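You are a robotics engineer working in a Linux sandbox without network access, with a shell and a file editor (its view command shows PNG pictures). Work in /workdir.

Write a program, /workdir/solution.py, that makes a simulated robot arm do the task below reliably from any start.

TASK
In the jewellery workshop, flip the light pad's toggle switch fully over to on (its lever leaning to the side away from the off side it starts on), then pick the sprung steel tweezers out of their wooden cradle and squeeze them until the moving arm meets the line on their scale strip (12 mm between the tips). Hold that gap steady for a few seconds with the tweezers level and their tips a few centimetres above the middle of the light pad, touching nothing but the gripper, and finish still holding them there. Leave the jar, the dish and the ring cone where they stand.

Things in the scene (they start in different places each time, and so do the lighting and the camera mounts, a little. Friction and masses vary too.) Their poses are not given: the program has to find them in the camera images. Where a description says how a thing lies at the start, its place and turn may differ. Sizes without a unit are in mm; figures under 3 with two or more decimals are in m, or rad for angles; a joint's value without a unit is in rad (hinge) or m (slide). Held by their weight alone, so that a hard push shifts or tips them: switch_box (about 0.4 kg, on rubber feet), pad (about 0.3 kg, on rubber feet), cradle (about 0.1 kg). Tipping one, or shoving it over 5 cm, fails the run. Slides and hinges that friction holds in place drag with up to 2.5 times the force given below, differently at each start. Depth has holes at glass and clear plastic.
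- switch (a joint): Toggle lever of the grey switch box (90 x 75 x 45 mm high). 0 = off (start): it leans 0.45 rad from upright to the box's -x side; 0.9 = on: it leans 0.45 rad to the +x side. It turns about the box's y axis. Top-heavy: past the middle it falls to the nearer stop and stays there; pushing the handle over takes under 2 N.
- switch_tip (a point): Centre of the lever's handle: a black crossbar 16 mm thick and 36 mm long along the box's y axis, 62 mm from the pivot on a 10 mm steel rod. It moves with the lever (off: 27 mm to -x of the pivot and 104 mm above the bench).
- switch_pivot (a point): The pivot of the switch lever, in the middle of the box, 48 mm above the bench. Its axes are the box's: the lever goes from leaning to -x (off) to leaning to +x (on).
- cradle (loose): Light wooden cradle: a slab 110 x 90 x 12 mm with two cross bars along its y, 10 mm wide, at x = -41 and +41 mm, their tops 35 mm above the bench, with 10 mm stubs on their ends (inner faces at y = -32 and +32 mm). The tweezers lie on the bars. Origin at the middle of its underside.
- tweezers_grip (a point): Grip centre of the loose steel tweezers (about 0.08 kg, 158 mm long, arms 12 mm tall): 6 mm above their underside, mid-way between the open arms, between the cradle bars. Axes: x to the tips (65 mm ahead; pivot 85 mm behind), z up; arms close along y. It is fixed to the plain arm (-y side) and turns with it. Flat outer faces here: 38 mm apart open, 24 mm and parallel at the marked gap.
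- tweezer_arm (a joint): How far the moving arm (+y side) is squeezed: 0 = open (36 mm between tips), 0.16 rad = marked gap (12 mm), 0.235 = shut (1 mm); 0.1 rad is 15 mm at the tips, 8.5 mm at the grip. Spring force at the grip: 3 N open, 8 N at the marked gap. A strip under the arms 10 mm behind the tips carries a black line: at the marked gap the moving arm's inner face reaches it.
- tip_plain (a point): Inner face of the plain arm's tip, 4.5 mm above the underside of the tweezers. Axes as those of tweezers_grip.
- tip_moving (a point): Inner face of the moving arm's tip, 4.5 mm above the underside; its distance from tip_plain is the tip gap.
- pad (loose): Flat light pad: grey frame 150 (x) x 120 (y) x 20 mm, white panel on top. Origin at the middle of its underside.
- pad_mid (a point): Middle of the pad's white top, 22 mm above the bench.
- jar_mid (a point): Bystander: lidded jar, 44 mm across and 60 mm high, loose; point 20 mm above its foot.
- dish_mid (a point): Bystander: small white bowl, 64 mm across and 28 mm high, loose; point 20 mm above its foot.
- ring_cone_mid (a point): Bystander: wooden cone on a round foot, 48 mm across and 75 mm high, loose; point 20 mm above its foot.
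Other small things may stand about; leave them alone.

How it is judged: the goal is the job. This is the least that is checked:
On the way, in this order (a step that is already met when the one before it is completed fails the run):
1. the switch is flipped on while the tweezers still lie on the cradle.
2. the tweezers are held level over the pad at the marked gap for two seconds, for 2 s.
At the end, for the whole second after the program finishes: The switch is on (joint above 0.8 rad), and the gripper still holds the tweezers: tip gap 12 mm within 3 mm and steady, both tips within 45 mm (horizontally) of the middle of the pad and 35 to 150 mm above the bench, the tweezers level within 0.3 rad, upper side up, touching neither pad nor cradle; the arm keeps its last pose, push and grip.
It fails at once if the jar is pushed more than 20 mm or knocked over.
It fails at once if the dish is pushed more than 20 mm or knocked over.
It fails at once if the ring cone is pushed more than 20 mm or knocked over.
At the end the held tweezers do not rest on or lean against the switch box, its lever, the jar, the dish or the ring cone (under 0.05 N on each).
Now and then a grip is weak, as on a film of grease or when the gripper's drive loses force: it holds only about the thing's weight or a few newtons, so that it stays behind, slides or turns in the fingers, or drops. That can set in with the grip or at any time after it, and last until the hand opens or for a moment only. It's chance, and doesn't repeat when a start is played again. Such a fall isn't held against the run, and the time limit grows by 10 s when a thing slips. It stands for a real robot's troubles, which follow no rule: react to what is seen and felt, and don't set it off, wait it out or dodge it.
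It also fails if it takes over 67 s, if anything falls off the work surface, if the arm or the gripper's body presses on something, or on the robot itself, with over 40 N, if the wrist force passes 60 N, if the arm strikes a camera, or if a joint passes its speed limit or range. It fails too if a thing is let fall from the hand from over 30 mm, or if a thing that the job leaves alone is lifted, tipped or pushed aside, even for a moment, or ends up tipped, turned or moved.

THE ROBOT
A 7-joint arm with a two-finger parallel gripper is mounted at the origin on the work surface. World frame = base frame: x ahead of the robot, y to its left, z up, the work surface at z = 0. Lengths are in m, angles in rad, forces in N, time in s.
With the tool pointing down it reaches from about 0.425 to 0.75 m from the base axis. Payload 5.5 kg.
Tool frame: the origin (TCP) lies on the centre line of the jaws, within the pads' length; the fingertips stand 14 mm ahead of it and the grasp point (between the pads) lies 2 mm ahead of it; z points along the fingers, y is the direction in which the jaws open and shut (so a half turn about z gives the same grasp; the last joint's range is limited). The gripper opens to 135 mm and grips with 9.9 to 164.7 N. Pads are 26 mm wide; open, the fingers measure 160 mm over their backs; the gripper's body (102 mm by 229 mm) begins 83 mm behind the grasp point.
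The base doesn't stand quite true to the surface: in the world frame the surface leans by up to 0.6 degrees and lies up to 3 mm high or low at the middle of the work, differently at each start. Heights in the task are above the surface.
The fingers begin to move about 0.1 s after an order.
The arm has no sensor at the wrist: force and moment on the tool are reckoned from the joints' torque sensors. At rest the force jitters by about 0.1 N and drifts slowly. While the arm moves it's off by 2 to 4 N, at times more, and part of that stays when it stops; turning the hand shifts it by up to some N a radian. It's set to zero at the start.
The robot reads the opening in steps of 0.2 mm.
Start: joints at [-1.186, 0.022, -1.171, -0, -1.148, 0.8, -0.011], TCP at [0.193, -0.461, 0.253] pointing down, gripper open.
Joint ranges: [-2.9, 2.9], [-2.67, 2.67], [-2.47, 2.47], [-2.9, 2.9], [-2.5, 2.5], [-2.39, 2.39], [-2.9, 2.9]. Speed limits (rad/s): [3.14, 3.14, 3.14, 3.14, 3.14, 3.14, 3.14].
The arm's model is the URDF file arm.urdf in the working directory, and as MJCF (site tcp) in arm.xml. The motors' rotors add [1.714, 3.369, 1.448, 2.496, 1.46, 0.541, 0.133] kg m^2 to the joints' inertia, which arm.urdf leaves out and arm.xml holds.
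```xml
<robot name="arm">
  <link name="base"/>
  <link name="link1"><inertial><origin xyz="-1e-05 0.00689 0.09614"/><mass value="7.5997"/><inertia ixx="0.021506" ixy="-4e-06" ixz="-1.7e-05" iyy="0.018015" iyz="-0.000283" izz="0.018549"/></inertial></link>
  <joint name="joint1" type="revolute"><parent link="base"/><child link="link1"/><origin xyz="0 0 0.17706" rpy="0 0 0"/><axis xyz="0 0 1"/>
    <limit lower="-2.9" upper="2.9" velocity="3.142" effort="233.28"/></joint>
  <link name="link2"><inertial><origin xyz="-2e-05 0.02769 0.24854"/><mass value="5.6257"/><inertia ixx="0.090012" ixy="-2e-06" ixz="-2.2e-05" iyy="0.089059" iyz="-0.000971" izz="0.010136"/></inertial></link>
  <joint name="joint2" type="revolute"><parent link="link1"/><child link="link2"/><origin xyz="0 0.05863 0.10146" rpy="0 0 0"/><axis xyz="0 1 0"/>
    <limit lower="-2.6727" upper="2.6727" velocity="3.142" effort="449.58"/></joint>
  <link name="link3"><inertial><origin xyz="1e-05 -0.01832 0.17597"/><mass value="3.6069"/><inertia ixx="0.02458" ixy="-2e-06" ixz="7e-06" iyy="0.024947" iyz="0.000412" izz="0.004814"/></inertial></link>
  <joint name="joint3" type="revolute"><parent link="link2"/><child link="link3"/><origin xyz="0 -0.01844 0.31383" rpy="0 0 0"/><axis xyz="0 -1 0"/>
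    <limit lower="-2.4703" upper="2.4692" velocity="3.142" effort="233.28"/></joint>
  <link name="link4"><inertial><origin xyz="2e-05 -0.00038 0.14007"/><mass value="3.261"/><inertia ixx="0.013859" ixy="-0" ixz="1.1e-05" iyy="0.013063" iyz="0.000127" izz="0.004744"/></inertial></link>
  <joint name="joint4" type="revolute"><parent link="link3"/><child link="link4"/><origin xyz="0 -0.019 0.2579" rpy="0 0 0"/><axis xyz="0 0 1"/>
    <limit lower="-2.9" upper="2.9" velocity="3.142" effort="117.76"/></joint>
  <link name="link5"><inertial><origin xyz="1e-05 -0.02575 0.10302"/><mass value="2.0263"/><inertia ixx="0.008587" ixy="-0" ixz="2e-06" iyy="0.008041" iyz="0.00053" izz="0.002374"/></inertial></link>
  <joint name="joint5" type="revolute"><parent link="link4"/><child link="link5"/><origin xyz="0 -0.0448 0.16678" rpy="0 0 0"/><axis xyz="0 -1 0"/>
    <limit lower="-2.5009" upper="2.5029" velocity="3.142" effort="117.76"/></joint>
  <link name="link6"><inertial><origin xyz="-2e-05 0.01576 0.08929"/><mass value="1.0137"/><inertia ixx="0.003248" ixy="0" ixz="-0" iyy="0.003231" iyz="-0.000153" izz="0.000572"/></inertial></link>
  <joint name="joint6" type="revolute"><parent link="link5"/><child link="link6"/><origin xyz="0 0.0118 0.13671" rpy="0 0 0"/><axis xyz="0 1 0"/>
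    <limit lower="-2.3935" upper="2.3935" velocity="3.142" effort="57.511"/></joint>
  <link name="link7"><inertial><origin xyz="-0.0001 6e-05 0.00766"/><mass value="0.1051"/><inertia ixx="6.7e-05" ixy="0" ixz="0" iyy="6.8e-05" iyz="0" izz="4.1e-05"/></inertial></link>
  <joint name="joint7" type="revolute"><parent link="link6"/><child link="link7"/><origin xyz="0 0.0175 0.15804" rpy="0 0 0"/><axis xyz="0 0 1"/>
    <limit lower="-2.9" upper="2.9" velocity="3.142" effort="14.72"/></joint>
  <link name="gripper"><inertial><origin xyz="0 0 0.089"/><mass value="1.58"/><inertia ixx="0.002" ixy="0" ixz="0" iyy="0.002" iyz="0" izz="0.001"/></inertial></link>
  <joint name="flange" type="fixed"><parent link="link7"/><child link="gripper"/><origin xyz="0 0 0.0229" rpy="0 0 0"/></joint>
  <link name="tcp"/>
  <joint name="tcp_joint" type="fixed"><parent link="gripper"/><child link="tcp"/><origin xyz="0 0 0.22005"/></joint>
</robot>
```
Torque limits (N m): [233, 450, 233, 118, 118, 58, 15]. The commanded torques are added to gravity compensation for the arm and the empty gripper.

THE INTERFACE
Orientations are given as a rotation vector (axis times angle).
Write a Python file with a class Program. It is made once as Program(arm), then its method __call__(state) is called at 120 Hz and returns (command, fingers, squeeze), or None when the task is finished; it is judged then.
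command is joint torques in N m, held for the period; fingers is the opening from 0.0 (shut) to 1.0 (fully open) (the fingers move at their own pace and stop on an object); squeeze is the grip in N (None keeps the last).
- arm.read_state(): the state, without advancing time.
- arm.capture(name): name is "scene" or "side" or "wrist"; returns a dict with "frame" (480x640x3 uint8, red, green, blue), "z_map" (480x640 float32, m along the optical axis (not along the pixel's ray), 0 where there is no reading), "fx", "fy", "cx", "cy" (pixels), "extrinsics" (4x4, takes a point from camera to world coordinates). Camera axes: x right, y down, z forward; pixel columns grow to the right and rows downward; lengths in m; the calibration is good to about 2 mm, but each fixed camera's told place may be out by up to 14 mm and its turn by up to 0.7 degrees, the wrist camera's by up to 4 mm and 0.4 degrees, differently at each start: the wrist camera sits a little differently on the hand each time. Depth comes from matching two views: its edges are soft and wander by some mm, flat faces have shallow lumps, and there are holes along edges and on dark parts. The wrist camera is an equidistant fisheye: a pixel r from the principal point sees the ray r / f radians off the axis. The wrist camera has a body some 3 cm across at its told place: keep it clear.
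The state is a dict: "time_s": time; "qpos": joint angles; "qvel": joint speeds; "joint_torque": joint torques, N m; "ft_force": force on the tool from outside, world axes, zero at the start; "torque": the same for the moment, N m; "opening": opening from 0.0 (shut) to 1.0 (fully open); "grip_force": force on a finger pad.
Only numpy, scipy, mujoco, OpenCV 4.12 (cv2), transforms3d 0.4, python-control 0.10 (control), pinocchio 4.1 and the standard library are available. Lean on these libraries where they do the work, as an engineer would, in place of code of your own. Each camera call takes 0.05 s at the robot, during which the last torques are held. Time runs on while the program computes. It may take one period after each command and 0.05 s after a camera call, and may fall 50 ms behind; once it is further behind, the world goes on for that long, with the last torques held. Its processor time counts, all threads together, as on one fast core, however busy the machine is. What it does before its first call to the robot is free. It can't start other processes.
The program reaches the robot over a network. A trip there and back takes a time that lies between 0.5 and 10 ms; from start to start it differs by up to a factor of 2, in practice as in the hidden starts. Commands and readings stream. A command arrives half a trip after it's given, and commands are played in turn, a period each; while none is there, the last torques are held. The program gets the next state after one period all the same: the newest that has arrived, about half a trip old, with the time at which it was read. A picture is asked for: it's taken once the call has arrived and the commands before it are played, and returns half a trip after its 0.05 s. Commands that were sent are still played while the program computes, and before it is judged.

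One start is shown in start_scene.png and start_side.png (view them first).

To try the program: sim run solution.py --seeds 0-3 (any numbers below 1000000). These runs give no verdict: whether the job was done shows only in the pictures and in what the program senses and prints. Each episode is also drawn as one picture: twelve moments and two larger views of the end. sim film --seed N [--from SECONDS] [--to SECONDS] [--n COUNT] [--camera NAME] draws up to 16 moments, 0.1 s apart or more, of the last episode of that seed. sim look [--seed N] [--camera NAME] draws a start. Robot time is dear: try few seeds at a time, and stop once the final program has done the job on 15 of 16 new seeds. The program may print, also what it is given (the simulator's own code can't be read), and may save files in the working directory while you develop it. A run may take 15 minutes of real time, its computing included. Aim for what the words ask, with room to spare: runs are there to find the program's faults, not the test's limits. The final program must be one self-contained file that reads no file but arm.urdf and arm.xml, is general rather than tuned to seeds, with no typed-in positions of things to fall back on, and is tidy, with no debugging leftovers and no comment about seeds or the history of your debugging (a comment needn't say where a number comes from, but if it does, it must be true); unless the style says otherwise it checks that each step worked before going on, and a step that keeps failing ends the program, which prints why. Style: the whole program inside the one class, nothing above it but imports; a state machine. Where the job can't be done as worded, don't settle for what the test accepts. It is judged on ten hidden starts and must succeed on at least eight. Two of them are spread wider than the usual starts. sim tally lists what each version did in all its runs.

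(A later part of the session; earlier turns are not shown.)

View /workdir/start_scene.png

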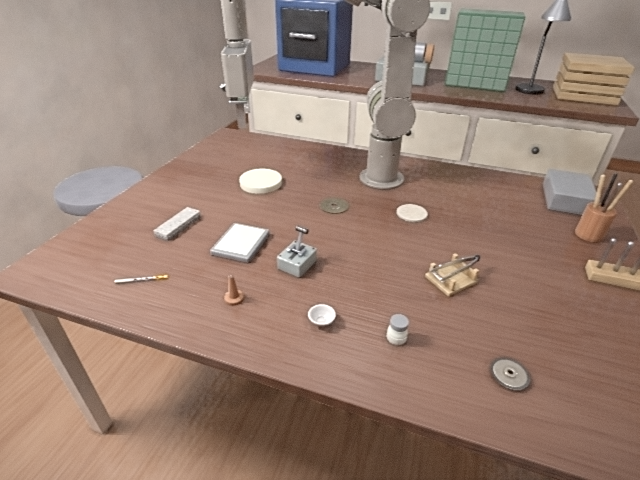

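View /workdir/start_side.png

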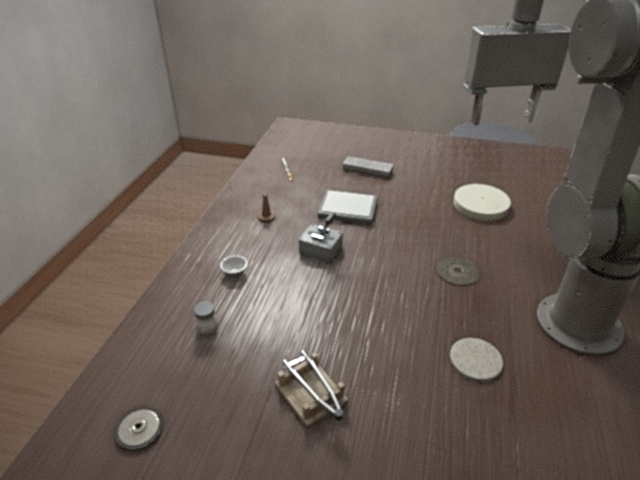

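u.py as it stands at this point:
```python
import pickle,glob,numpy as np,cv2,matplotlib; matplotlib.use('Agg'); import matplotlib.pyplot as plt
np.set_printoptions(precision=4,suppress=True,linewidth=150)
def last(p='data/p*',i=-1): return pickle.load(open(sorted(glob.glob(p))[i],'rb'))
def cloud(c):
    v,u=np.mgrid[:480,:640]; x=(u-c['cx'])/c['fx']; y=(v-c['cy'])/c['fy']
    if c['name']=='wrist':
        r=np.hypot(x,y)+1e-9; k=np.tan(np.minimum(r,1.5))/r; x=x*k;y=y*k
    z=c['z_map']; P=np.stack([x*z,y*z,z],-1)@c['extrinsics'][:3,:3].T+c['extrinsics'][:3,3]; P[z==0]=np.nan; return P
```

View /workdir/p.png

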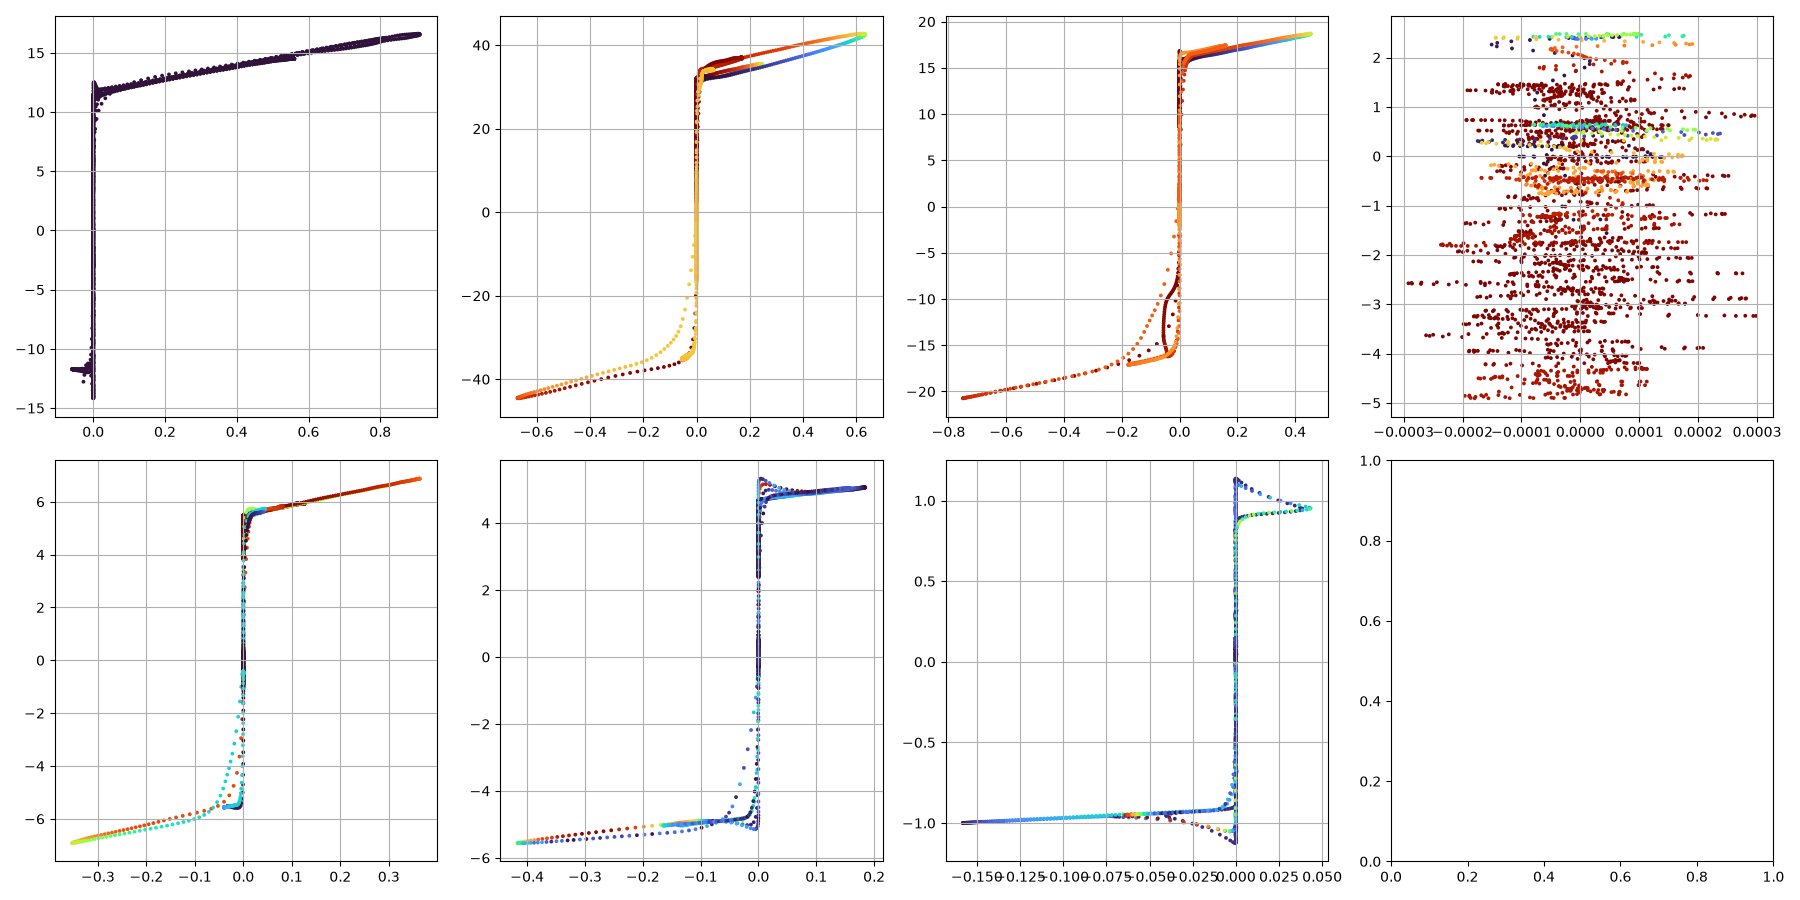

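```bash
cd /workdir; cat > solution.py <<'E'
import cv2
import mujoco
import numpy as np
from scipy import ndimage
from scipy.interpolate import CubicSpline
from scipy.optimize import least_squares
from scipy.spatial.transform import Rotation


class Program:
    """Flips the switch, picks up the tweezers and holds them over the pad at the marked gap.

    A state machine: each state is a generator that yields once per control period and returns
    the next state.

        survey -> view_switch <-> flip_switch
                  view_switch -> view_tweezers -> grasp -> lift -> carry -> hold -> done
        after a slip: set_down -> view_tweezers (-> survey if they are not in sight)

    A pose is (x, y, z, yaw, pitch, roll). The hand's pose is that of its TCP, with x pointing
    away from the wrist camera and z up the fingers; the tweezers' pose is that of their grip
    centre, with x to the tips and z up. The two line up in a grasp. Units: m, rad, N, s.
    """

    # Arm
    PERIOD = 1 / 120
    KP = np.array([1700.0, 2600, 1100, 900, 570, 230, 48])
    KD = np.array([100.0, 140, 62, 70, 45, 17, 3.5])
    DRY_FRICTION = np.array([11.5, 32.5, 15.8, 8.0, 5.5, 4.7, 0.9])
    VISCOUS_FRICTION = np.array([5.5, 16.0, 6.0, 4.0, 3.8, 1.8, 0.6])
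    TOOL_IN_HAND = np.diag([-1.0, 1.0, -1.0])
    WRIST_TURN = 2.85           # largest hand yaw from the radial direction
    REACH = (0.36, 0.76)

    # Gripper
    STROKE = 0.135
    FINGERTIP = 0.014           # below the TCP
    FINGER_HALF_WIDTH = 0.013
    FINGER_THICKNESS = 0.013
    BODY_ABOVE = 0.078          # above the TCP
    SQUEEZE = 30.0              # force limit only: the opening sets the gap
    APPROACH_WIDTH = 0.052
    MARKED_WIDTH = 0.024        # over the flats when the tips are 12 mm apart

    # Tweezers: centre line of one arm at the marked gap, from the pivot to the tip
    ARM_LINE = np.array([[-0.085, 0.0033], [-0.043, 0.010], [0.033, 0.010], [0.065, 0.0075]])
    PIVOT_X, TIP_X = -0.085, 0.065
    HUB_RADIUS = 0.0075
    HALF_HEIGHT = 0.006
    OPEN_ANGLE = 0.08           # of each arm, from the marked gap

    # Heights above the bench
    SURVEY_HEIGHT = 0.30
    VIEW_HEIGHT = 0.17
    PUSH_HEIGHT = 0.110
    CARRY_HEIGHT = 0.072
    OVERPASS_HEIGHT = 0.15

    # Height map of the bench
    CELL = 0.004
    MAP_ORIGIN = np.array([0.15, -0.70])
    MAP_SHAPE = (200, 350)

    HOLD_TIME = 3.5
    MAX_VISITS = {"survey": 4, "flip_switch": 3, "view_tweezers": 10, "grasp": 6}

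    def __init__(self, arm):
        cv2.setNumThreads(1)
        self.model = mujoco.MjModel.from_xml_path("arm.xml")
        self.data = mujoco.MjData(self.model)
        self.arm = arm
        self.state = arm.read_state()
        self.posture = np.array(self.state["qpos"])

        self.reference = None               # joint position, speed, acceleration; None: parked
        self.friction = self.DRY_FRICTION.copy()
        self.integral = np.zeros(7)
        self.last_speed = np.zeros(7)
        self.width = self.STROKE

        self.rays = None
        self.camera_shift = np.zeros(3)     # correction to the wrist camera's place, hand frame
        self.bench = np.zeros(3)            # z = a x + b y + c
        self.heights = None
        self.pad = self.switch = self.on_direction = self.tweezers = None
        self.grasp_pose = self.seat = None
        self.machine = self.run()

    def __call__(self, state):
        self.state = state
        try:
            next(self.machine)
        except StopIteration:
            return None
        return self.joint_torques(), self.width / self.STROKE, self.SQUEEZE

    # ---------------------------------------------------------------- states

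    def run(self):
        visits = {}
        step = self.survey
        while step is not None:
            name = step.__name__
            visits[name] = visits.get(name, 0) + 1
            if visits[name] > self.MAX_VISITS.get(name, np.inf):
                self.report(f"giving up: step '{name}' keeps failing")
                return
            try:
                step = yield from step()
            except RuntimeError as reason:
                self.report(f"giving up in step '{name}': {reason}")
                return

    def survey(self):
        """Map the bench from above and find the pad, the switch and the tweezers."""
        self.width = 0.0
        yield from self.rise()
        side = 1 if self.hand_pose()[1] > 0 else -1
        views = []
        for azimuth in side * np.array([0.55, 0.0, -0.55]):
            place = 0.62 * self.heading(azimuth)
            yield from self.move([[*place, self.SURVEY_HEIGHT, azimuth, 0, 0]], 0.5)
            picture = yield from self.photograph()
            if self.heights is None and not views:
                self.calibrate_camera(picture)
            views.append(self.scene_points(picture))
        points = np.vstack([surface for surface, _ in views])
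        self.fit_bench(points)
        self.heights = self.height_map(points)
        self.pad = self.find_block((0.150, 0.120), 0.014, 0.029)
        self.switch = self.find_block((0.090, 0.075), 0.037, 0.062)
        self.tweezers = self.find_tweezers(np.vstack([ridge for _, ridge in views]), 0.5)
        missing = [name for name in ("pad", "switch", "tweezers") if getattr(self, name) is None]
        if missing:
            self.report("survey did not find: " + ", ".join(missing))
            return self.survey
        return self.view_switch

    def view_switch(self):
        """Measure the box and see which way its lever leans."""
        yield from self.view(self.switch, self.azimuth(self.switch), 0.05)
        surface, _ = self.scene_points((yield from self.photograph()))
        found = self.measure_switch(surface)
        if found is None:
            self.report("the switch is not where the survey put it")
            return self.survey
        self.switch, lean, axis = found
        if self.on_direction is None:
            self.on_direction = -axis
        if lean @ self.on_direction < 0.020:
            return self.flip_switch
        self.report(f"switch is on: handle {1000 * lean @ self.on_direction:.0f} mm past the pivot")
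        return self.view_tweezers

    def flip_switch(self):
        """Push the handle well past the middle with the side of the shut fingers."""
        yaw = self.azimuth(self.on_direction)
        if self.on_direction @ self.switch < 0:
            yaw += np.pi
        z = self.bench_level(self.switch)

        def at(along, height):
            return self.hand_at(self.switch + along * self.on_direction, z + height, yaw)

        self.width = 0.0
        yield from self.move([at(-0.062, self.VIEW_HEIGHT - 0.015)], 0.3)
        yield from self.wait_for_fingers()
        blocked = yield from self.move([at(-0.062, self.PUSH_HEIGHT)], 0.12, self.force_guard(12))
        if not blocked:
            blocked = yield from self.move([at(0.0, self.PUSH_HEIGHT)], 0.08, self.force_guard(12))
        if blocked:
            self.report("met too much force at the switch")
        yield from self.rise()
        return self.view_switch

    def view_tweezers(self):
        """Measure the tweezers from close by."""
        expected = self.tweezers
        yield from self.view(expected[:2], expected[3], 0.04)
        surface, ridge = self.scene_points((yield from self.photograph()))
        rough = self.find_tweezers(ridge, 0.6)
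        if rough is None:
            self.report("the tweezers are not in sight")
            return self.survey
        self.tweezers = self.fit_tweezers(rough, surface, ridge)
        if np.linalg.norm(self.tweezers[:2] - expected[:2]) > 0.05:
            return self.view_tweezers
        self.grasp_pose = self.choose_grasp(surface)
        return self.grasp

    def grasp(self):
        """Straddle the flats and close to the width of the marked gap."""
        self.width = self.APPROACH_WIDTH
        above = self.grasp_pose.copy()
        above[2] = self.bench_level(above) + self.VIEW_HEIGHT - 0.02
        yield from self.move([above], 0.3)
        yield from self.wait_for_fingers()
        blocked = yield from self.move([self.shifted(self.grasp_pose, z=0.022)], 0.2,
                                       self.force_guard(15))
        if not blocked:
            blocked = yield from self.move([self.grasp_pose], 0.04, self.force_guard(8))
        if blocked:
            if self.hand_pose()[2] > self.grasp_pose[2] + 0.005:
                self.report("the fingers met something on the way down")
                yield from self.rise()
                return self.view_tweezers
            self.grasp_pose = self.shifted(self.hand_pose(), z=0.0015)
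            yield from self.move([self.grasp_pose], 0.04)
        yield from self.ramp_fingers(self.MARKED_WIDTH)
        self.seat = self.measure_seat((yield from self.photograph()))
        if not self.gap_is_set() or self.seat is None:
            self.report(f"poor grasp: {self.describe_grip()}")
            return self.release
        self.erase_tweezers()
        return self.lift

    def lift(self):
        """Raise the tweezers to carrying height and level them."""
        pose = self.level_hand(self.hand_pose(), self.CARRY_HEIGHT)
        clear = self.shifted(self.hand_pose(), z=0.012)
        slipped = yield from self.move([clear], 0.06, self.slip_guard())
        slipped = slipped or not (yield from self.check_grip())
        slipped = slipped or (yield from self.move([pose], 0.1, self.slip_guard()))
        if slipped or not (yield from self.check_grip()):
            return self.set_down
        return self.carry

    def carry(self):
        """Bring the tips over the middle of the pad."""
        for leg in self.plan_carry():
            if (yield from self.move(leg, 0.3, self.slip_guard())):
                return self.set_down
        return self.hold

    def hold(self):
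        """Keep still at the marked gap, watching the grip."""
        start = self.now()
        while True:
            if not (yield from self.check_grip()):
                return self.set_down
            if self.now() - start > self.HOLD_TIME:
                break
            yield from self.wait(0.2)
        tips, tilt = self.held_tips()
        miss = np.linalg.norm(tips[:2] - self.pad)
        if miss > 0.015 or tilt > 0.15:
            raise RuntimeError(f"tips {1000 * miss:.0f} mm off the middle, tilt {tilt:.2f} rad")
        self.report(f"done: {self.describe_grip()}, tips {1000 * miss:.0f} mm off the pad's middle "
                    f"and {1000 * (tips[2] - self.bench_level(tips)):.0f} mm above the bench, "
                    f"tilt {tilt:.2f} rad")
        return None

    def set_down(self):
        """After a slip: lay the tweezers down, if they are still in the hand, to grip them anew."""
        seat = self.measure_seat((yield from self.photograph()))
        self.report(f"slip: {self.describe_grip()}, seat {seat}")
        if self.state["grip_force"] > 0.3:
            hand = self.hand_pose()
            if np.linalg.norm(hand[:2] - self.grasp_pose[:2]) < 0.015:
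                target = self.grasp_pose
            else:
                target = self.choose_resting_place()
                yield from self.move([[*target[:2], hand[2], *target[3:]]], 0.2)
            yield from self.move([target], 0.06, self.force_guard(8))
        return self.release

    def release(self):
        """Open the hand and back away."""
        self.tweezers = self.hand_pose()
        yield from self.ramp_fingers(self.APPROACH_WIDTH)
        yield from self.rise()
        return self.view_tweezers

    def report(self, message):
        print(f"[{self.now():5.1f} s] {message}")

    # ---------------------------------------------------------------- watching the grip

    def opening(self):
        return self.state["opening"] * self.STROKE

    def describe_grip(self):
        return f"opening {1000 * self.opening():.1f} mm at {self.state['grip_force']:.1f} N"

    def gap_is_set(self):
        return abs(self.opening() - self.MARKED_WIDTH) < 0.0007 and self.state["grip_force"] > 3.0

    def still_seated(self, picture):
        seat = self.measure_seat(picture)
        return seat is not None and np.all(np.abs(seat - self.seat) < [0.006, 0.003, 0.08])

    def check_grip(self):
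        picture = yield from self.photograph()
        return self.gap_is_set() and self.still_seated(picture)

    def slip_guard(self):
        """A guard for move(): feels the grip every period and looks at it now and then."""
        last_look = self.now()

        def slipped():
            nonlocal last_look
            if self.now() - last_look > 0.5 and self.cruising:
                last_look = self.now()
                return not self.still_seated(self.arm.capture("wrist"))
            return not self.gap_is_set()
        return slipped

    def force_guard(self, limit):
        """A guard for move(): trips when the smoothed force on the tool has changed by limit."""
        rest = np.array(self.state["ft_force"])
        change = np.zeros(3)

        def touched():
            change[:] += 0.3 * (self.state["ft_force"] - rest - change)
            return np.linalg.norm(change) > limit
        return touched

    def held_tips(self):
        """Place of the point between the tips, and the tilt of the tweezers."""
        hand = self.hand_pose()
        x, z, pitch = self.seat
        turn = self.rotation(hand) @ Rotation.from_euler("y", pitch).as_matrix()
        tips = self.shifted(hand, x=x, z=z)[:3] + turn[:, 0] * self.TIP_X
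        return tips, np.arccos(min(turn[2, 2], 1.0))

    # ---------------------------------------------------------------- planning

    def level_hand(self, pose, height):
        """The hand pose at the same place and yaw that holds the tweezers level at a height."""
        x, z, pitch = self.seat
        z_hand = self.bench_level(pose) + height - z * np.cos(pitch) - x * np.sin(pitch)
        return np.array([pose[0], pose[1], z_hand, pose[3], -pitch, 0.0])

    def choose_grasp(self, surface):
        """The deepest grasp near the tweezers' balance point that leaves the hand room."""
        pose = self.tweezers.copy()
        tilt = np.hypot(pose[4], pose[5])
        if tilt < 0.06:
            pose[4:] = 0.0
        pose[3] = self.reachable_yaw(pose, pose[3])
        x, y, z = self.to_local(surface, pose).T
        beside = (np.abs(y) > self.APPROACH_WIDTH / 2 - 0.002) & \
                 (np.abs(y) < self.APPROACH_WIDTH / 2 + self.FINGER_THICKNESS + 0.003)

        def top(selected):
            return np.sort(z[selected])[-8] if selected.sum() >= 8 else -np.inf

        options = []
        for along in np.arange(-0.018, 0.016, 0.003):
            under_fingers = top(beside & (np.abs(x - along) < self.FINGER_HALF_WIDTH + 0.004))
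            under_body = top((np.abs(x - along) < 0.056) & (np.abs(y) < 0.120))
            up = max(0.002, under_fingers + 0.0005 + self.FINGERTIP,
                     under_body + 0.002 - self.BODY_ABOVE)
            options.append((up + 0.1 * along, along, up))
        _, along, up = min(options)
        if up - self.FINGERTIP > 0.001:
            raise RuntimeError("there is no room for the hand around the tweezers")
        return self.shifted(pose, x=along, z=up)

    def footprint(self, poses):
        """Bench places under the tweezers and the fingers, for hand poses (x, y, z, yaw, ...)."""
        spine = np.arange(-0.085, 0.086, 0.01)
        outline = np.r_[spine + 0.012j, spine - 0.012j, -0.01 + 0.03j, 0.01 + 0.03j,
                        -0.01 - 0.03j, 0.01 - 0.03j]
        places = poses[..., :1] + 1j * poses[..., 1:2] + outline * np.exp(1j * poses[..., 3:4])
        return self.cells(np.stack([places.real, places.imag], axis=-1))

    def room_map(self, height):
        """Distance from each cell to the nearest thing taller than height."""
        return ndimage.distance_transform_edt(self.heights < height) * self.CELL

    def plan_carry(self):
        """Legs of a low route to the pad that keeps clear of things, or else of one over them."""
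        start = self.hand_pose()
        room = self.room_map(self.CARRY_HEIGHT - 0.019)
        crowding = np.exp(-self.room_map(0.027) / 0.025) + 4 * np.exp(-room / 0.02)
        tip_reach = self.TIP_X + self.seat[0]

        goals = []
        for turn in np.linspace(-np.pi, np.pi, 25):
            yaw = start[3] + turn
            place = self.pad - tip_reach * self.heading(yaw)
            goal = self.level_hand([*place, 0, yaw], self.CARRY_HEIGHT)
            cells = self.footprint(goal)
            if self.in_reach(goal) and room[cells].min() > 0.012:
                goals.append((crowding[cells].max() + 0.15 * abs(turn), goal))
        if not goals:
            raise RuntimeError("there is no room for the tweezers over the pad")
        goals = [goal for _, goal in sorted(goals, key=lambda entry: entry[0])]

        margin = min(0.02, room[self.footprint(start)].min() - self.CELL,
                     room[self.footprint(goals[0])].min() - self.CELL)
        s = np.linspace(0, 1, 31)[:, None]
        bows = [np.sin(np.pi * s), np.sin(np.pi * s) ** 0.5]
        best_cost, best = np.inf, None
        for goal in goals[:3]:
            chord = goal[:2] - start[:2]
            sideways = np.r_[-chord[1], chord[0], 0, 0, 0, 0] / max(np.linalg.norm(chord), 1e-6)
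            for offset in np.linspace(-0.24, 0.24, 17):
                for bow in bows:
                    route = start + s * (goal - start) + offset * bow * sideways
                    route = self.resample(route)
                    cells = self.footprint(route)
                    if room[cells].min() < max(margin, 0.008) or not self.in_reach(route).all():
                        continue
                    length = np.linalg.norm(np.diff(route[:, :2], axis=0), axis=1).sum()
                    cost = length * (1 + crowding[cells].max(axis=1).mean()) \
                        + 0.1 * crowding[cells][-1].max() + 0.02 * abs(goal[3] - start[3])
                    if cost < best_cost:
                        best_cost, best = cost, route
        if best is not None:
            return [best[1:]]
        return [[self.level_hand(start, self.OVERPASS_HEIGHT)],
                [self.level_hand(goals[0], self.OVERPASS_HEIGHT)], [goals[0]]]

    def choose_resting_place(self):
        """The hand pose that lays the tweezers on the nearest clear piece of bench."""
        hand = self.hand_pose()
        dx, dy, turn = (a.ravel() for a in np.meshgrid(
            np.arange(-0.2, 0.201, 0.02), np.arange(-0.2, 0.201, 0.02), np.arange(-0.8, 0.81, 0.4)))
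        poses = hand + np.c_[dx, dy, 0 * dx, turn, 0 * dx, 0 * dx]
        good = self.in_reach(poses) & (self.room_map(0.006)[self.footprint(poses)].min(axis=1) > 0.012)
        good &= self.room_map(0.085)[self.cells(poses[:, :2])] > 0.135
        room = self.room_map(self.CARRY_HEIGHT - 0.019)
        for i in np.argsort(np.hypot(dx, dy) + 0.06 * np.abs(turn)):
            if good[i] and room[self.footprint(np.linspace(hand, poses[i], 15))].min() > 0.008:
                return np.r_[poses[i, :2], self.bench_level(poses[i]) + self.FINGERTIP + 0.002,
                             poses[i, 3], 0, 0]
        raise RuntimeError("there is no clear place to lay the tweezers down")

    # ---------------------------------------------------------------- seeing

    def photograph(self):
        """Take a wrist picture with the arm parked."""
        self.reference = None
        yield from self.wait(0.05)
        picture = self.arm.capture("wrist")
        picture["hand"] = self.hand_pose()
        if self.rays is None:
            rows, columns = np.indices(picture["z_map"].shape)
            x = (columns - picture["cx"]) / picture["fx"]
            y = (rows - picture["cy"]) / picture["fy"]
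            angle = np.maximum(np.hypot(x, y), 1e-9)
            stretch = np.tan(angle) / angle
            camera = np.asarray(picture["extrinsics"])
            self.camera_place = self.to_local(camera[:3, 3], picture["hand"])
            to_hand = self.rotation(picture["hand"]).T @ camera[:3, :3]
            rays = np.dstack([x * stretch, y * stretch, np.ones_like(x)]) @ to_hand.T
            self.rays = rays.astype(np.float32)
        yield
        return picture

    def hand_points(self, depth, window=np.s_[:]):
        """Hand-frame points of a depth image, or of a window of it."""
        return self.rays[window] * depth[window][..., None] + np.float32(self.camera_place)

    def calibrate_camera(self, picture):
        """Correct the wrist camera's place so that the shut fingers appear where they are."""
        x, y, z = self.hand_points(picture["z_map"])[picture["z_map"] > 0].T
        face = (np.abs(x + self.FINGER_HALF_WIDTH) < 0.008) & (np.abs(y) < 0.025) \
            & (z > 0.0) & (z < 0.03)
        if face.sum() < 200:
            raise RuntimeError("the wrist camera does not see the fingers")
        face &= np.abs(x - np.median(x[face])) < 0.002
        shift = [-self.FINGER_HALF_WIDTH - np.median(x[face]),
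                 -np.mean(np.percentile(y[face], [5, 95])), 0.0]
        self.camera_place = self.camera_place + shift

    def scene_points(self, picture):
        """World points of a picture: the surfaces, and the crests of thin raised things."""
        depth = picture["z_map"]
        local = self.hand_points(depth)
        own = (depth > 0) & (local[..., 2] > -self.FINGERTIP - 0.012)
        valid = (depth > 0) & (cv2.dilate(np.uint8(own), np.ones((13, 13), np.uint8)) == 0)
        points = local @ np.float32(self.rotation(picture["hand"]).T) + np.float32(picture["hand"][:3])
        valid &= (points[..., 2] > -0.02) & (points[..., 2] < 0.14)

        z = self.fill_holes(points[..., 2], valid)
        pixel = (picture["hand"][2] + self.camera_place[2] - 0.03) / picture["fx"]
        size = int(0.006 / pixel) * 2 + 1
        relief = cv2.morphologyEx(z, cv2.MORPH_TOPHAT,
                                  cv2.getStructuringElement(cv2.MORPH_ELLIPSE, (size, size)))
        crest = z > cv2.dilate(z, np.ones((3, 3), np.uint8)) - 0.002
        slope = np.hypot(*np.gradient(z)) / pixel
        return points[valid & (slope < 3)], points[valid & crest & (relief > 0.004)]

    @staticmethod
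    def fill_holes(image, valid):
        """Give each invalid pixel the value of the nearest valid one."""
        nearest = ndimage.distance_transform_edt(~valid, return_distances=False, return_indices=True)
        return image[tuple(nearest)]

    def fit_bench(self, points):
        sample = points[::40].astype(float)
        design = np.c_[sample[:, :2], np.ones(len(sample))]
        self.bench = np.array([0.0, 0.0, np.median(sample[:, 2])])
        for band in (0.008, 0.004, 0.002):
            flat = np.abs(sample[:, 2] - design @ self.bench) < band
            self.bench = np.linalg.lstsq(design[flat], sample[flat, 2], rcond=None)[0]

    def bench_level(self, place):
        return np.asarray(place)[..., :2] @ self.bench[:2] + self.bench[2]

    def cells(self, places):
        index = np.rint((places - self.MAP_ORIGIN) / self.CELL).astype(int)
        return tuple(np.clip(index[..., i], 0, self.MAP_SHAPE[i] - 1) for i in (0, 1))

    def height_map(self, points):
        heights = np.full(self.MAP_SHAPE, -1.0)
        np.maximum.at(heights, self.cells(points[:, :2]), points[:, 2] - self.bench_level(points))
        heights[[0, -1], :] = heights[:, [0, -1]] = 0.0
        return self.fill_holes(heights, heights > -1.0)

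    def erase_tweezers(self):
        """Take the grasped tweezers out of the height map."""
        places = np.moveaxis(np.indices(self.MAP_SHAPE), 0, -1) * self.CELL + self.MAP_ORIGIN
        x, y, _ = np.moveaxis(self.to_local(
            np.dstack([places, np.full(self.MAP_SHAPE, self.tweezers[2])]), self.tweezers), -1, 0)
        height = self.tweezers[2] - self.bench_level(self.tweezers)
        own = (x > -0.1) & (x < 0.07) & (np.abs(y) < 0.026) & (self.heights < height + 0.016)
        self.heights[own] = np.minimum(self.heights[own], height - self.HALF_HEIGHT)

    def find_block(self, size, low, high):
        """Centre of the free-standing rectangle of a size whose top lies between two heights."""
        top = np.float32((self.heights > low) & (self.heights < high))
        span = int(np.hypot(*size) / 2 / self.CELL) + 6
        u, v = np.mgrid[-span:span + 1, -span:span + 1] * self.CELL
        best = np.full(self.MAP_SHAPE, -1, np.float32)
        for yaw in np.arange(0, np.pi, np.pi / 24):
            turned = (u + 1j * v) * np.exp(-1j * yaw)
            outside = np.maximum(np.abs(turned.real) - size[0] / 2, np.abs(turned.imag) - size[1] / 2)
            inner, rim = outside < 0, (outside > 0.003) & (outside < 0.016)
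            kernel = np.float32(inner / inner.sum() - rim / rim.sum())
            best = np.maximum(best, cv2.filter2D(top, -1, kernel, borderType=cv2.BORDER_CONSTANT))
        if best.max() < 0.6:
            return None
        return self.MAP_ORIGIN + self.CELL * np.array(np.unravel_index(best.argmax(), best.shape))

    def measure_switch(self, surface):
        """Centre of the box, the handle's offset from it, and the box axis on the handle's side."""
        near = surface[np.linalg.norm(surface[:, :2] - self.switch, axis=1) < 0.08]
        height = near[:, 2] - self.bench_level(near)
        lid = near[np.abs(height - 0.045) < 0.005, :2]
        lever = (height > 0.075) & (np.linalg.norm(near[:, :2] - self.switch, axis=1) < 0.05)
        if len(lid) < 500 or lever.sum() < 30:
            return None
        index = tuple(((lid - lid.min(axis=0)) / 0.002).astype(int).T)
        mask = np.zeros((90, 90), bool)
        mask[index] = True
        labels = ndimage.label(mask)[0][index]
        centre, sides, degrees = cv2.minAreaRect(lid[labels == np.bincount(labels).argmax()])
        if np.abs(np.sort(sides) - [0.075, 0.090]).max() > 0.012:
            return None
        handle = lever & (height > np.percentile(height[lever], 90) - 0.008)
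        lean = np.median(near[handle, :2], axis=0) - centre
        axes = [self.heading(np.radians(degrees + 90 * k)) for k in range(4)]
        return np.array(centre), lean, max(axes, key=lambda axis: axis @ lean)

    def arm_offset(self, x):
        """Distance of an open arm's centre line from the tweezers' axis."""
        return np.interp(x, *self.ARM_LINE.T) + self.OPEN_ANGLE * (x - self.PIVOT_X)

    def find_tweezers(self, ridge, min_score):
        """Rough pose of the open tweezers: where their outline best covers the crests."""
        cell, span = 0.002, 48
        if len(ridge) < 50:
            return None
        corner = ridge[:, :2].min(axis=0) - 0.05
        index = np.rint((ridge[:, :2] - corner) / cell).astype(int)
        empty = np.ones(index.max(axis=0) + 26, np.uint8)
        empty[tuple(index.T)] = 0
        closeness = np.exp(-(cv2.distanceTransform(empty, cv2.DIST_L2, 3) * cell / 0.003) ** 2)
        x = np.arange(-0.082, 0.061, cell)
        outline = np.r_[x + 1j * self.arm_offset(x), x - 1j * self.arm_offset(x)]
        score, place, yaw = 0.0, None, None
        for trial in np.arange(-np.pi, np.pi, np.pi / 36):
            turned = outline * np.exp(1j * trial) / cell
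            kernel = np.zeros((2 * span + 1, 2 * span + 1), np.float32)
            np.add.at(kernel, tuple(np.rint([turned.real, turned.imag]).astype(int) + span),
                      1 / len(outline))
            match = cv2.filter2D(closeness, -1, kernel, borderType=cv2.BORDER_CONSTANT)
            if match.max() > score:
                score, yaw = match.max(), trial
                place = corner + cell * np.array(np.unravel_index(match.argmax(), match.shape))
        self.score = score
        if score < min_score:
            return None
        pose = np.r_[place, 0.0, yaw, 0.0, 0.0]
        x, y, z = self.to_local(ridge, pose).T
        on_arms = (x > -0.075) & (x < 0.03) & (np.abs(np.abs(y) - self.arm_offset(x)) < 0.004)
        slope, level = np.polyfit(x[on_arms], z[on_arms], 1)
        pose[2], pose[4] = level - self.HALF_HEIGHT, -np.arctan(slope)
        return pose

    def fit_tweezers(self, pose, surface, ridge):
        """Refine a pose so that the arms lie on the crests and the pivot under the hub."""
        surface = surface[np.linalg.norm(surface - self.shifted(pose, x=self.PIVOT_X)[:3], axis=1) < 0.04]

        def arm_errors(points, trial):
            x, y, z = self.to_local(points, trial).T
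            return x, np.abs(y) - self.arm_offset(x), z - self.HALF_HEIGHT + 0.001

        for band in (0.006, 0.004, 0.003):
            x, across, up = arm_errors(ridge, pose)
            arms = ridge[(x > -0.072) & (x < 0.028) & (np.abs(across) < band) & (np.abs(up) < 2 * band)]
            x, y, z = self.to_local(surface, pose).T
            hub = (np.hypot(x - self.PIVOT_X, y) < 0.009 + band) & (np.abs(z - 0.008) < 0.002 + band)
            if len(arms) < 40 or hub.sum() < 20:
                raise RuntimeError("the tweezers do not show both arms and the hub")
            hub &= z > np.percentile(z[hub], 85) - 0.002
            hub_centre = surface[hub].mean(axis=0)

            def errors(trial):
                _, across, up = arm_errors(arms, trial)
                hub_error = self.to_local(hub_centre, trial)[:2] - [self.PIVOT_X, 0.0]
                return np.r_[across, up, np.tile(hub_error, len(arms) // 6)]

            pose = least_squares(errors, pose, loss="soft_l1", f_scale=0.001, max_nfev=12,
                                 x_scale=[0.05, 0.05, 0.05, 1, 1, 1]).x
        return pose

    def measure_seat(self, picture):
        """(x, z, pitch) of the tweezers in the hand, from the arms behind the fingers, or None."""
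        centre = int(picture["cx"])
        window = np.s_[:300:2, centre - 70:centre + 70]
        depth = picture["z_map"][window]
        far = np.where(depth > 0, depth, cv2.medianBlur(np.ascontiguousarray(depth), 5))
        far[far == 0] = 1.0
        relief = cv2.morphologyEx(far, cv2.MORPH_BLACKHAT, np.ones((1, 45), np.uint8))
        crest = (relief > 0.005) & (depth > 0) & (far < cv2.erode(far, np.ones((1, 7), np.uint8)) + 0.0015)
        x, y, z = self.hand_points(picture["z_map"], window)[crest].T
        near = (np.abs(y) < 0.021) & (x < -0.018) & (np.hypot(x, z) < 0.125) & (z < 0.06)
        x, z = x[near], z[near]
        if len(x) < 100:
            return None

        # The arms' top edge is the line through most of the points.
        pitches = np.arange(-1.4, 0.7, 0.04)[:, None]
        levels = np.rint((x * np.sin(pitches) + z * np.cos(pitches)) / 0.002).astype(int)
        votes = np.array([np.bincount(np.clip(row, -16, 16) + 16, minlength=33)[1:-1] for row in levels])
        i, j = np.unravel_index(ndimage.convolve1d(votes, [1, 2, 1]).argmax(), votes.shape)
        pitch, level = pitches[i, 0], (j - 15) * 0.002
        along = x * np.cos(pitch) - z * np.sin(pitch)
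        up = x * np.sin(pitch) + z * np.cos(pitch) - level
        on_line = np.abs(up) < 0.006
        if on_line.sum() < 100:
            return None
        rear = np.percentile(along[on_line], 0.5)
        arms = (np.abs(up) < 0.004) & (along > rear + 0.02)
        if arms.sum() < 50 or np.ptp(along[arms]) < 0.015:
            return None
        slope, offset = np.polyfit(along[arms], up[arms], 1)
        grip_along = rear + self.HUB_RADIUS - self.PIVOT_X
        grip_up = level + offset + slope * grip_along - self.HALF_HEIGHT
        return np.array([grip_along * np.cos(pitch) + grip_up * np.sin(pitch),
                         grip_up * np.cos(pitch) - grip_along * np.sin(pitch),
                         pitch - np.arctan(slope)])

    # ---------------------------------------------------------------- geometry

    @staticmethod
    def heading(yaw):
        return np.array([np.cos(yaw), np.sin(yaw)])

    @staticmethod
    def azimuth(place):
        return np.arctan2(np.asarray(place)[..., 1], np.asarray(place)[..., 0])

    @staticmethod
    def rotation(pose):
        return Rotation.from_euler("ZYX", pose[3:]).as_matrix()

    def to_local(self, points, pose):
        return (points - pose[:3]) @ self.rotation(pose)

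    def shifted(self, pose, x=0.0, z=0.0):
        """A pose moved along its own axes."""
        return np.r_[pose[:3] + self.rotation(pose) @ [x, 0.0, z], pose[3:]]

    def unwound(self, place, yaw):
        """The same yaw, within half a turn of the radial direction."""
        return self.azimuth(place) + (yaw - self.azimuth(place) + np.pi) % (2 * np.pi) - np.pi

    def reachable_yaw(self, place, yaw):
        radial = self.azimuth(place)
        return np.clip(self.unwound(place, yaw), radial - self.WRIST_TURN, radial + self.WRIST_TURN)

    def in_reach(self, poses):
        radius = np.hypot(poses[..., 0], poses[..., 1])
        return (radius > self.REACH[0]) & (radius < self.REACH[1]) \
            & (np.abs(poses[..., 3] - self.azimuth(poses)) < self.WRIST_TURN + 0.01)

    def hand_at(self, place, z, yaw):
        return np.array([*place, z, self.reachable_yaw(place, yaw), 0.0, 0.0])

    @staticmethod
    def resample(route, count=25):
        """Poses spaced evenly along a route; a radian counts as 0.15 m."""
        steps = np.linalg.norm(np.diff(route, axis=0) * [1, 1, 1, 0.15, 0.3, 0.3], axis=1)
        distance = np.r_[0.0, np.cumsum(steps + 1e-9)]
        even = np.linspace(0, distance[-1], count)
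        return np.stack([np.interp(even, distance, column) for column in route.T], axis=1)

    def forward(self, q):
        self.data.qpos[:] = q
        mujoco.mj_kinematics(self.model, self.data)
        return self.data.site_xpos[0].copy(), self.data.site_xmat[0].reshape(3, 3) @ self.TOOL_IN_HAND

    def hand_pose(self):
        place, turn = self.forward(self.state["qpos"])
        yaw, pitch, roll = Rotation.from_matrix(turn).as_euler("ZYX")
        return np.r_[place, self.unwound(place, yaw), pitch, roll]

    def inverse(self, pose, q, relax):
        """Joint angles for a hand pose, from q, relaxed by a share towards the start posture."""
        wanted = self.rotation(pose)
        jacobian = np.zeros((6, 7))
        pull = relax * (self.posture - q) * [0, 1, 1, 1, 1, 1, 0]
        for iteration in range(30):
            place, turn = self.forward(q)
            skew = wanted @ turn.T - turn @ wanted.T
            error = np.r_[pose[:3] - place, skew[2, 1] / 2, skew[0, 2] / 2, skew[1, 0] / 2]
            if iteration > 0 and np.abs(error).max() < 1e-5:
                break
            mujoco.mj_comPos(self.model, self.data)
            mujoco.mj_jacSite(self.model, self.data, jacobian[:3], jacobian[3:], 0)
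            q = q + pull + jacobian.T @ np.linalg.solve(
                jacobian @ jacobian.T + 1e-6 * np.eye(6), error - jacobian @ pull)
            pull = np.zeros(7)
        if np.abs(error).max() > 1e-3 or np.any(np.abs(q) > self.model.jnt_range[:, 1] - 0.02):
            raise RuntimeError(f"the hand cannot reach {np.round(pose, 3)}")
        return q

    # ---------------------------------------------------------------- moving

    def now(self):
        return self.state["time_s"]

    def wait(self, duration):
        end = self.now() + duration
        while self.now() < end:
            yield

    def wait_for_fingers(self):
        end = self.now() + 1.5
        while abs(self.opening() - self.width) > 0.002 and self.now() < end:
            yield

    def ramp_fingers(self, width):
        """Move the fingers gently to a width and let them settle."""
        for self.width in np.linspace(self.width, width, int(0.7 / self.PERIOD)):
            yield
        yield from self.wait(0.35)

    def rise(self):
        """Go straight up to where the fingers clear everything on the bench."""
        pose = self.hand_pose()
        safe = self.bench_level(pose) + self.VIEW_HEIGHT - 0.02
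        if pose[2] < safe - 0.005:
            pose[2] = safe
            yield from self.move([pose], 0.25)

    def view(self, place, yaw, ahead):
        """Bring the wrist camera over a place, with the open fingers out of its way."""
        self.width = self.STROKE
        spot = place + ahead * self.heading(yaw)
        radius = np.linalg.norm(spot)
        spot = spot * np.clip(radius, *self.REACH) / radius
        yield from self.move([self.hand_at(spot, self.bench_level(spot) + self.VIEW_HEIGHT, yaw)], 0.5)
        yield from self.wait_for_fingers()

    def move(self, waypoints, speed, guard=None):
        """Follow hand poses at a top speed and park; returns True if the guard cut it short."""
        route = self.resample(np.vstack([self.hand_pose(), waypoints]))
        length = np.linalg.norm(np.diff(route[:, :3], axis=0), axis=1).sum()
        joints = [np.array(self.state["qpos"])]
        for pose in route[1:]:
            joints.append(self.inverse(pose, joints[-1], min(0.25, length / 2)))
        path = CubicSpline(np.linspace(0, 1, len(joints)), joints)
        swing = np.abs(np.diff(joints, axis=0)).max() * (len(joints) - 1)
        duration = max(1.875 * length / speed, 1.875 * swing / 1.8, np.sqrt(5.8 * length / 1.5),
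                       np.sqrt(5.8 * swing / 4.0), 0.35)
        yield
        yield

        self.integral[:] = 0.0
        u, pace, tripped, clock = 0.0, 1.0, False, self.now()
        while u < 1.0 and pace > 0.0:
            elapsed, clock = self.now() - clock, self.now()
            u = min(1.0, u + pace * elapsed / duration)
            s = u ** 3 * (10 - 15 * u + 6 * u * u)
            rate = 30 * (u * (1 - u)) ** 2 * pace / duration
            surge = 60 * u * (1 - u) * (1 - 2 * u) * (pace / duration) ** 2
            self.cruising = 0.15 < u < 0.75
            if tripped:
                braking = max(0.02, speed / 1.5)
                surge -= rate / pace / braking
                pace -= elapsed / braking
            elif guard is not None:
                tripped = guard()
            tangent = path(s, 1)
            self.reference = path(s), tangent * rate, tangent * surge + path(s, 2) * rate ** 2
            yield

        goal = self.reference[0]
        self.reference = goal, np.zeros(7), np.zeros(7)
        end = self.now() + (0.05 if tripped else 0.35)
        while self.now() < end and (np.abs(goal - self.state["qpos"]).max() > 0.001
                                    or np.abs(self.state["qvel"]).max() > 0.01):
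            yield
        self.reference = None
        yield
        return tripped

    def joint_torques(self):
        """PID tracking with inertia and friction fed forward. Parked, joint friction holds the arm."""
        q, speed = np.array(self.state["qpos"]), np.array(self.state["qvel"])
        smooth_speed = (speed + self.last_speed) / 2    # keeps the gears' flex from ringing
        self.last_speed = speed
        if self.reference is None:
            return np.zeros(7)
        goal, goal_speed, goal_acceleration = self.reference
        error = goal - q
        feedback = self.KP * error + self.KD * (goal_speed - smooth_speed)

        sliding = np.abs(goal_speed) > 0.03
        self.friction += sliding * np.sign(goal_speed) * feedback * 3.0 * self.PERIOD
        self.friction = np.clip(self.friction, 0.4 * self.DRY_FRICTION, 1.8 * self.DRY_FRICTION)
        self.integral += 4.0 * (self.KP * error - sliding * self.integral) * self.PERIOD
        friction = self.friction * np.tanh((goal_speed + 6.0 * error) / 0.006) \
            + self.VISCOUS_FRICTION * goal_speed

        self.forward(q)
        mujoco.mj_comPos(self.model, self.data)
        mujoco.mj_makeM(self.model, self.data)
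        inertial = np.zeros(7)
        mujoco.mj_mulM(self.model, self.data, inertial, goal_acceleration)
        return inertial + feedback + self.integral + friction
E
cat > hook.py <<'E'

import pickle, time as _t
_Base=Program
class Program(_Base):
    def __init__(s,arm):
        s.caps=[]; s.log=[]; s.tag=str(int(_t.time()*1000)); outer=s
        class A:
            def read_state(a): return arm.read_state()
            def capture(a,n):
                c=arm.capture(n); c['name']=n; c['t']=outer.now(); c['hand']=outer.hand_pose(); outer.caps.append(c); return c
        _Base.__init__(s,A())
    def find_tweezers(s,*a):
        r=_Base.find_tweezers(s,*a); s.report(f'rough {None if r is None else r.round(3)}'); return r
    def choose_grasp(s,*a):
        r=_Base.choose_grasp(s,*a); s.report(f'fit {s.tweezers.round(4)} grasp {s.to_local(r[:3],s.tweezers).round(4)}'); return r
    def plan_carry(s):
        r=_Base.plan_carry(s); s.route=r; s.report(f'seat {s.seat.round(4)} legs {len(r)}'); return r
    def __call__(s,st):
        r=_Base.__call__(s,st)
        if r is None:
            print(s.tag,'fric',s.friction.round(1),'cam',s.camera_place.round(4),'pad',s.pad,'sw',s.switch)
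            pickle.dump((s.caps,s.log,dict(h=s.heights,route=getattr(s,'route',None),bench=s.bench,cam=s.camera_place,pad=s.pad,sw=s.switch)),open(f'data/r{s.tag}.pk','wb')); return None
        s.log.append(dict(st,qd=st['qpos'] if s.reference is None else s.reference[0],tau=r[0],f=r[1])); return r
E
cat > pl.py <<'E'
from u import *
import sys,mujoco
caps,log,x=last('data/r*'+(sys.argv[1] if len(sys.argv)>1 else '')+'.pk')
m=mujoco.MjModel.from_xml_path('arm.xml'); d=mujoco.MjData(m)
def fk(q): d.qpos[:]=q; mujoco.mj_kinematics(m,d); return d.site_xpos[0].copy()
g=lambda k:np.array([l[k] for l in log]); t=g('time_s'); P=np.array([fk(q) for q in g('qpos')]); Pd=np.array([fk(q) for q in g('qd')])
f,a=plt.subplots(6,figsize=(18,14),sharex=True); a[0].plot(t,1000*(Pd-P));a[1].plot(t,g('tau'));a[2].plot(t,g('ft_force'));a[3].plot(t,g('opening')*135,t,g('f')*135);a[3].set_ylim(20,55);a[4].plot(t,g('grip_force'));a[5].plot(t,P)
[b.grid() for b in a];plt.tight_layout();plt.savefig('p.png')
E
cat solution.py hook.py > dev.py; sim run dev.py --seeds 1; python pl.py
```

```text
seed 1: ran (30.27 s, 2.48 s of it while the program computed)
  peaks (forces smoothed over 0.04 s; joint_speed as a share of its limit): {'wrist_N': 3.25, 'joint_speed': 0.35}
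  printed:
    [  4.4 s] rough [ 0.583 -0.256  0.038 -0.262  0.011  0.   ]
    [ 14.1 s] switch is on: handle 25 mm past the pivot
    [ 15.3 s] rough [ 0.585 -0.257  0.038 -0.262  0.02   0.   ]
    [ 15.3 s] fit [ 0.5899 -0.2576  0.0401 -0.2525  0.0096  0.0026] grasp [-0.018   0.      0.0018]
    [ 21.0 s] seat [ 0.0169  0.0001 -0.0133] legs 1
    [ 28.8 s] done: opening 24.1 mm at 8.8 N, tips 0 mm off the pad's middle and 73 mm above the bench, tilt 0.00 rad
    1799214203931 fric [11.4 31.5 16.2  8.   5.4  4.7  0.9] cam [-0.0909 -0.001   0.1806] pad [0.614 0.248] sw [ 0.62654459 -0.11587355]
seed 1 drawn, picture: /workdir/pics/film_3_1.png
1 run
```

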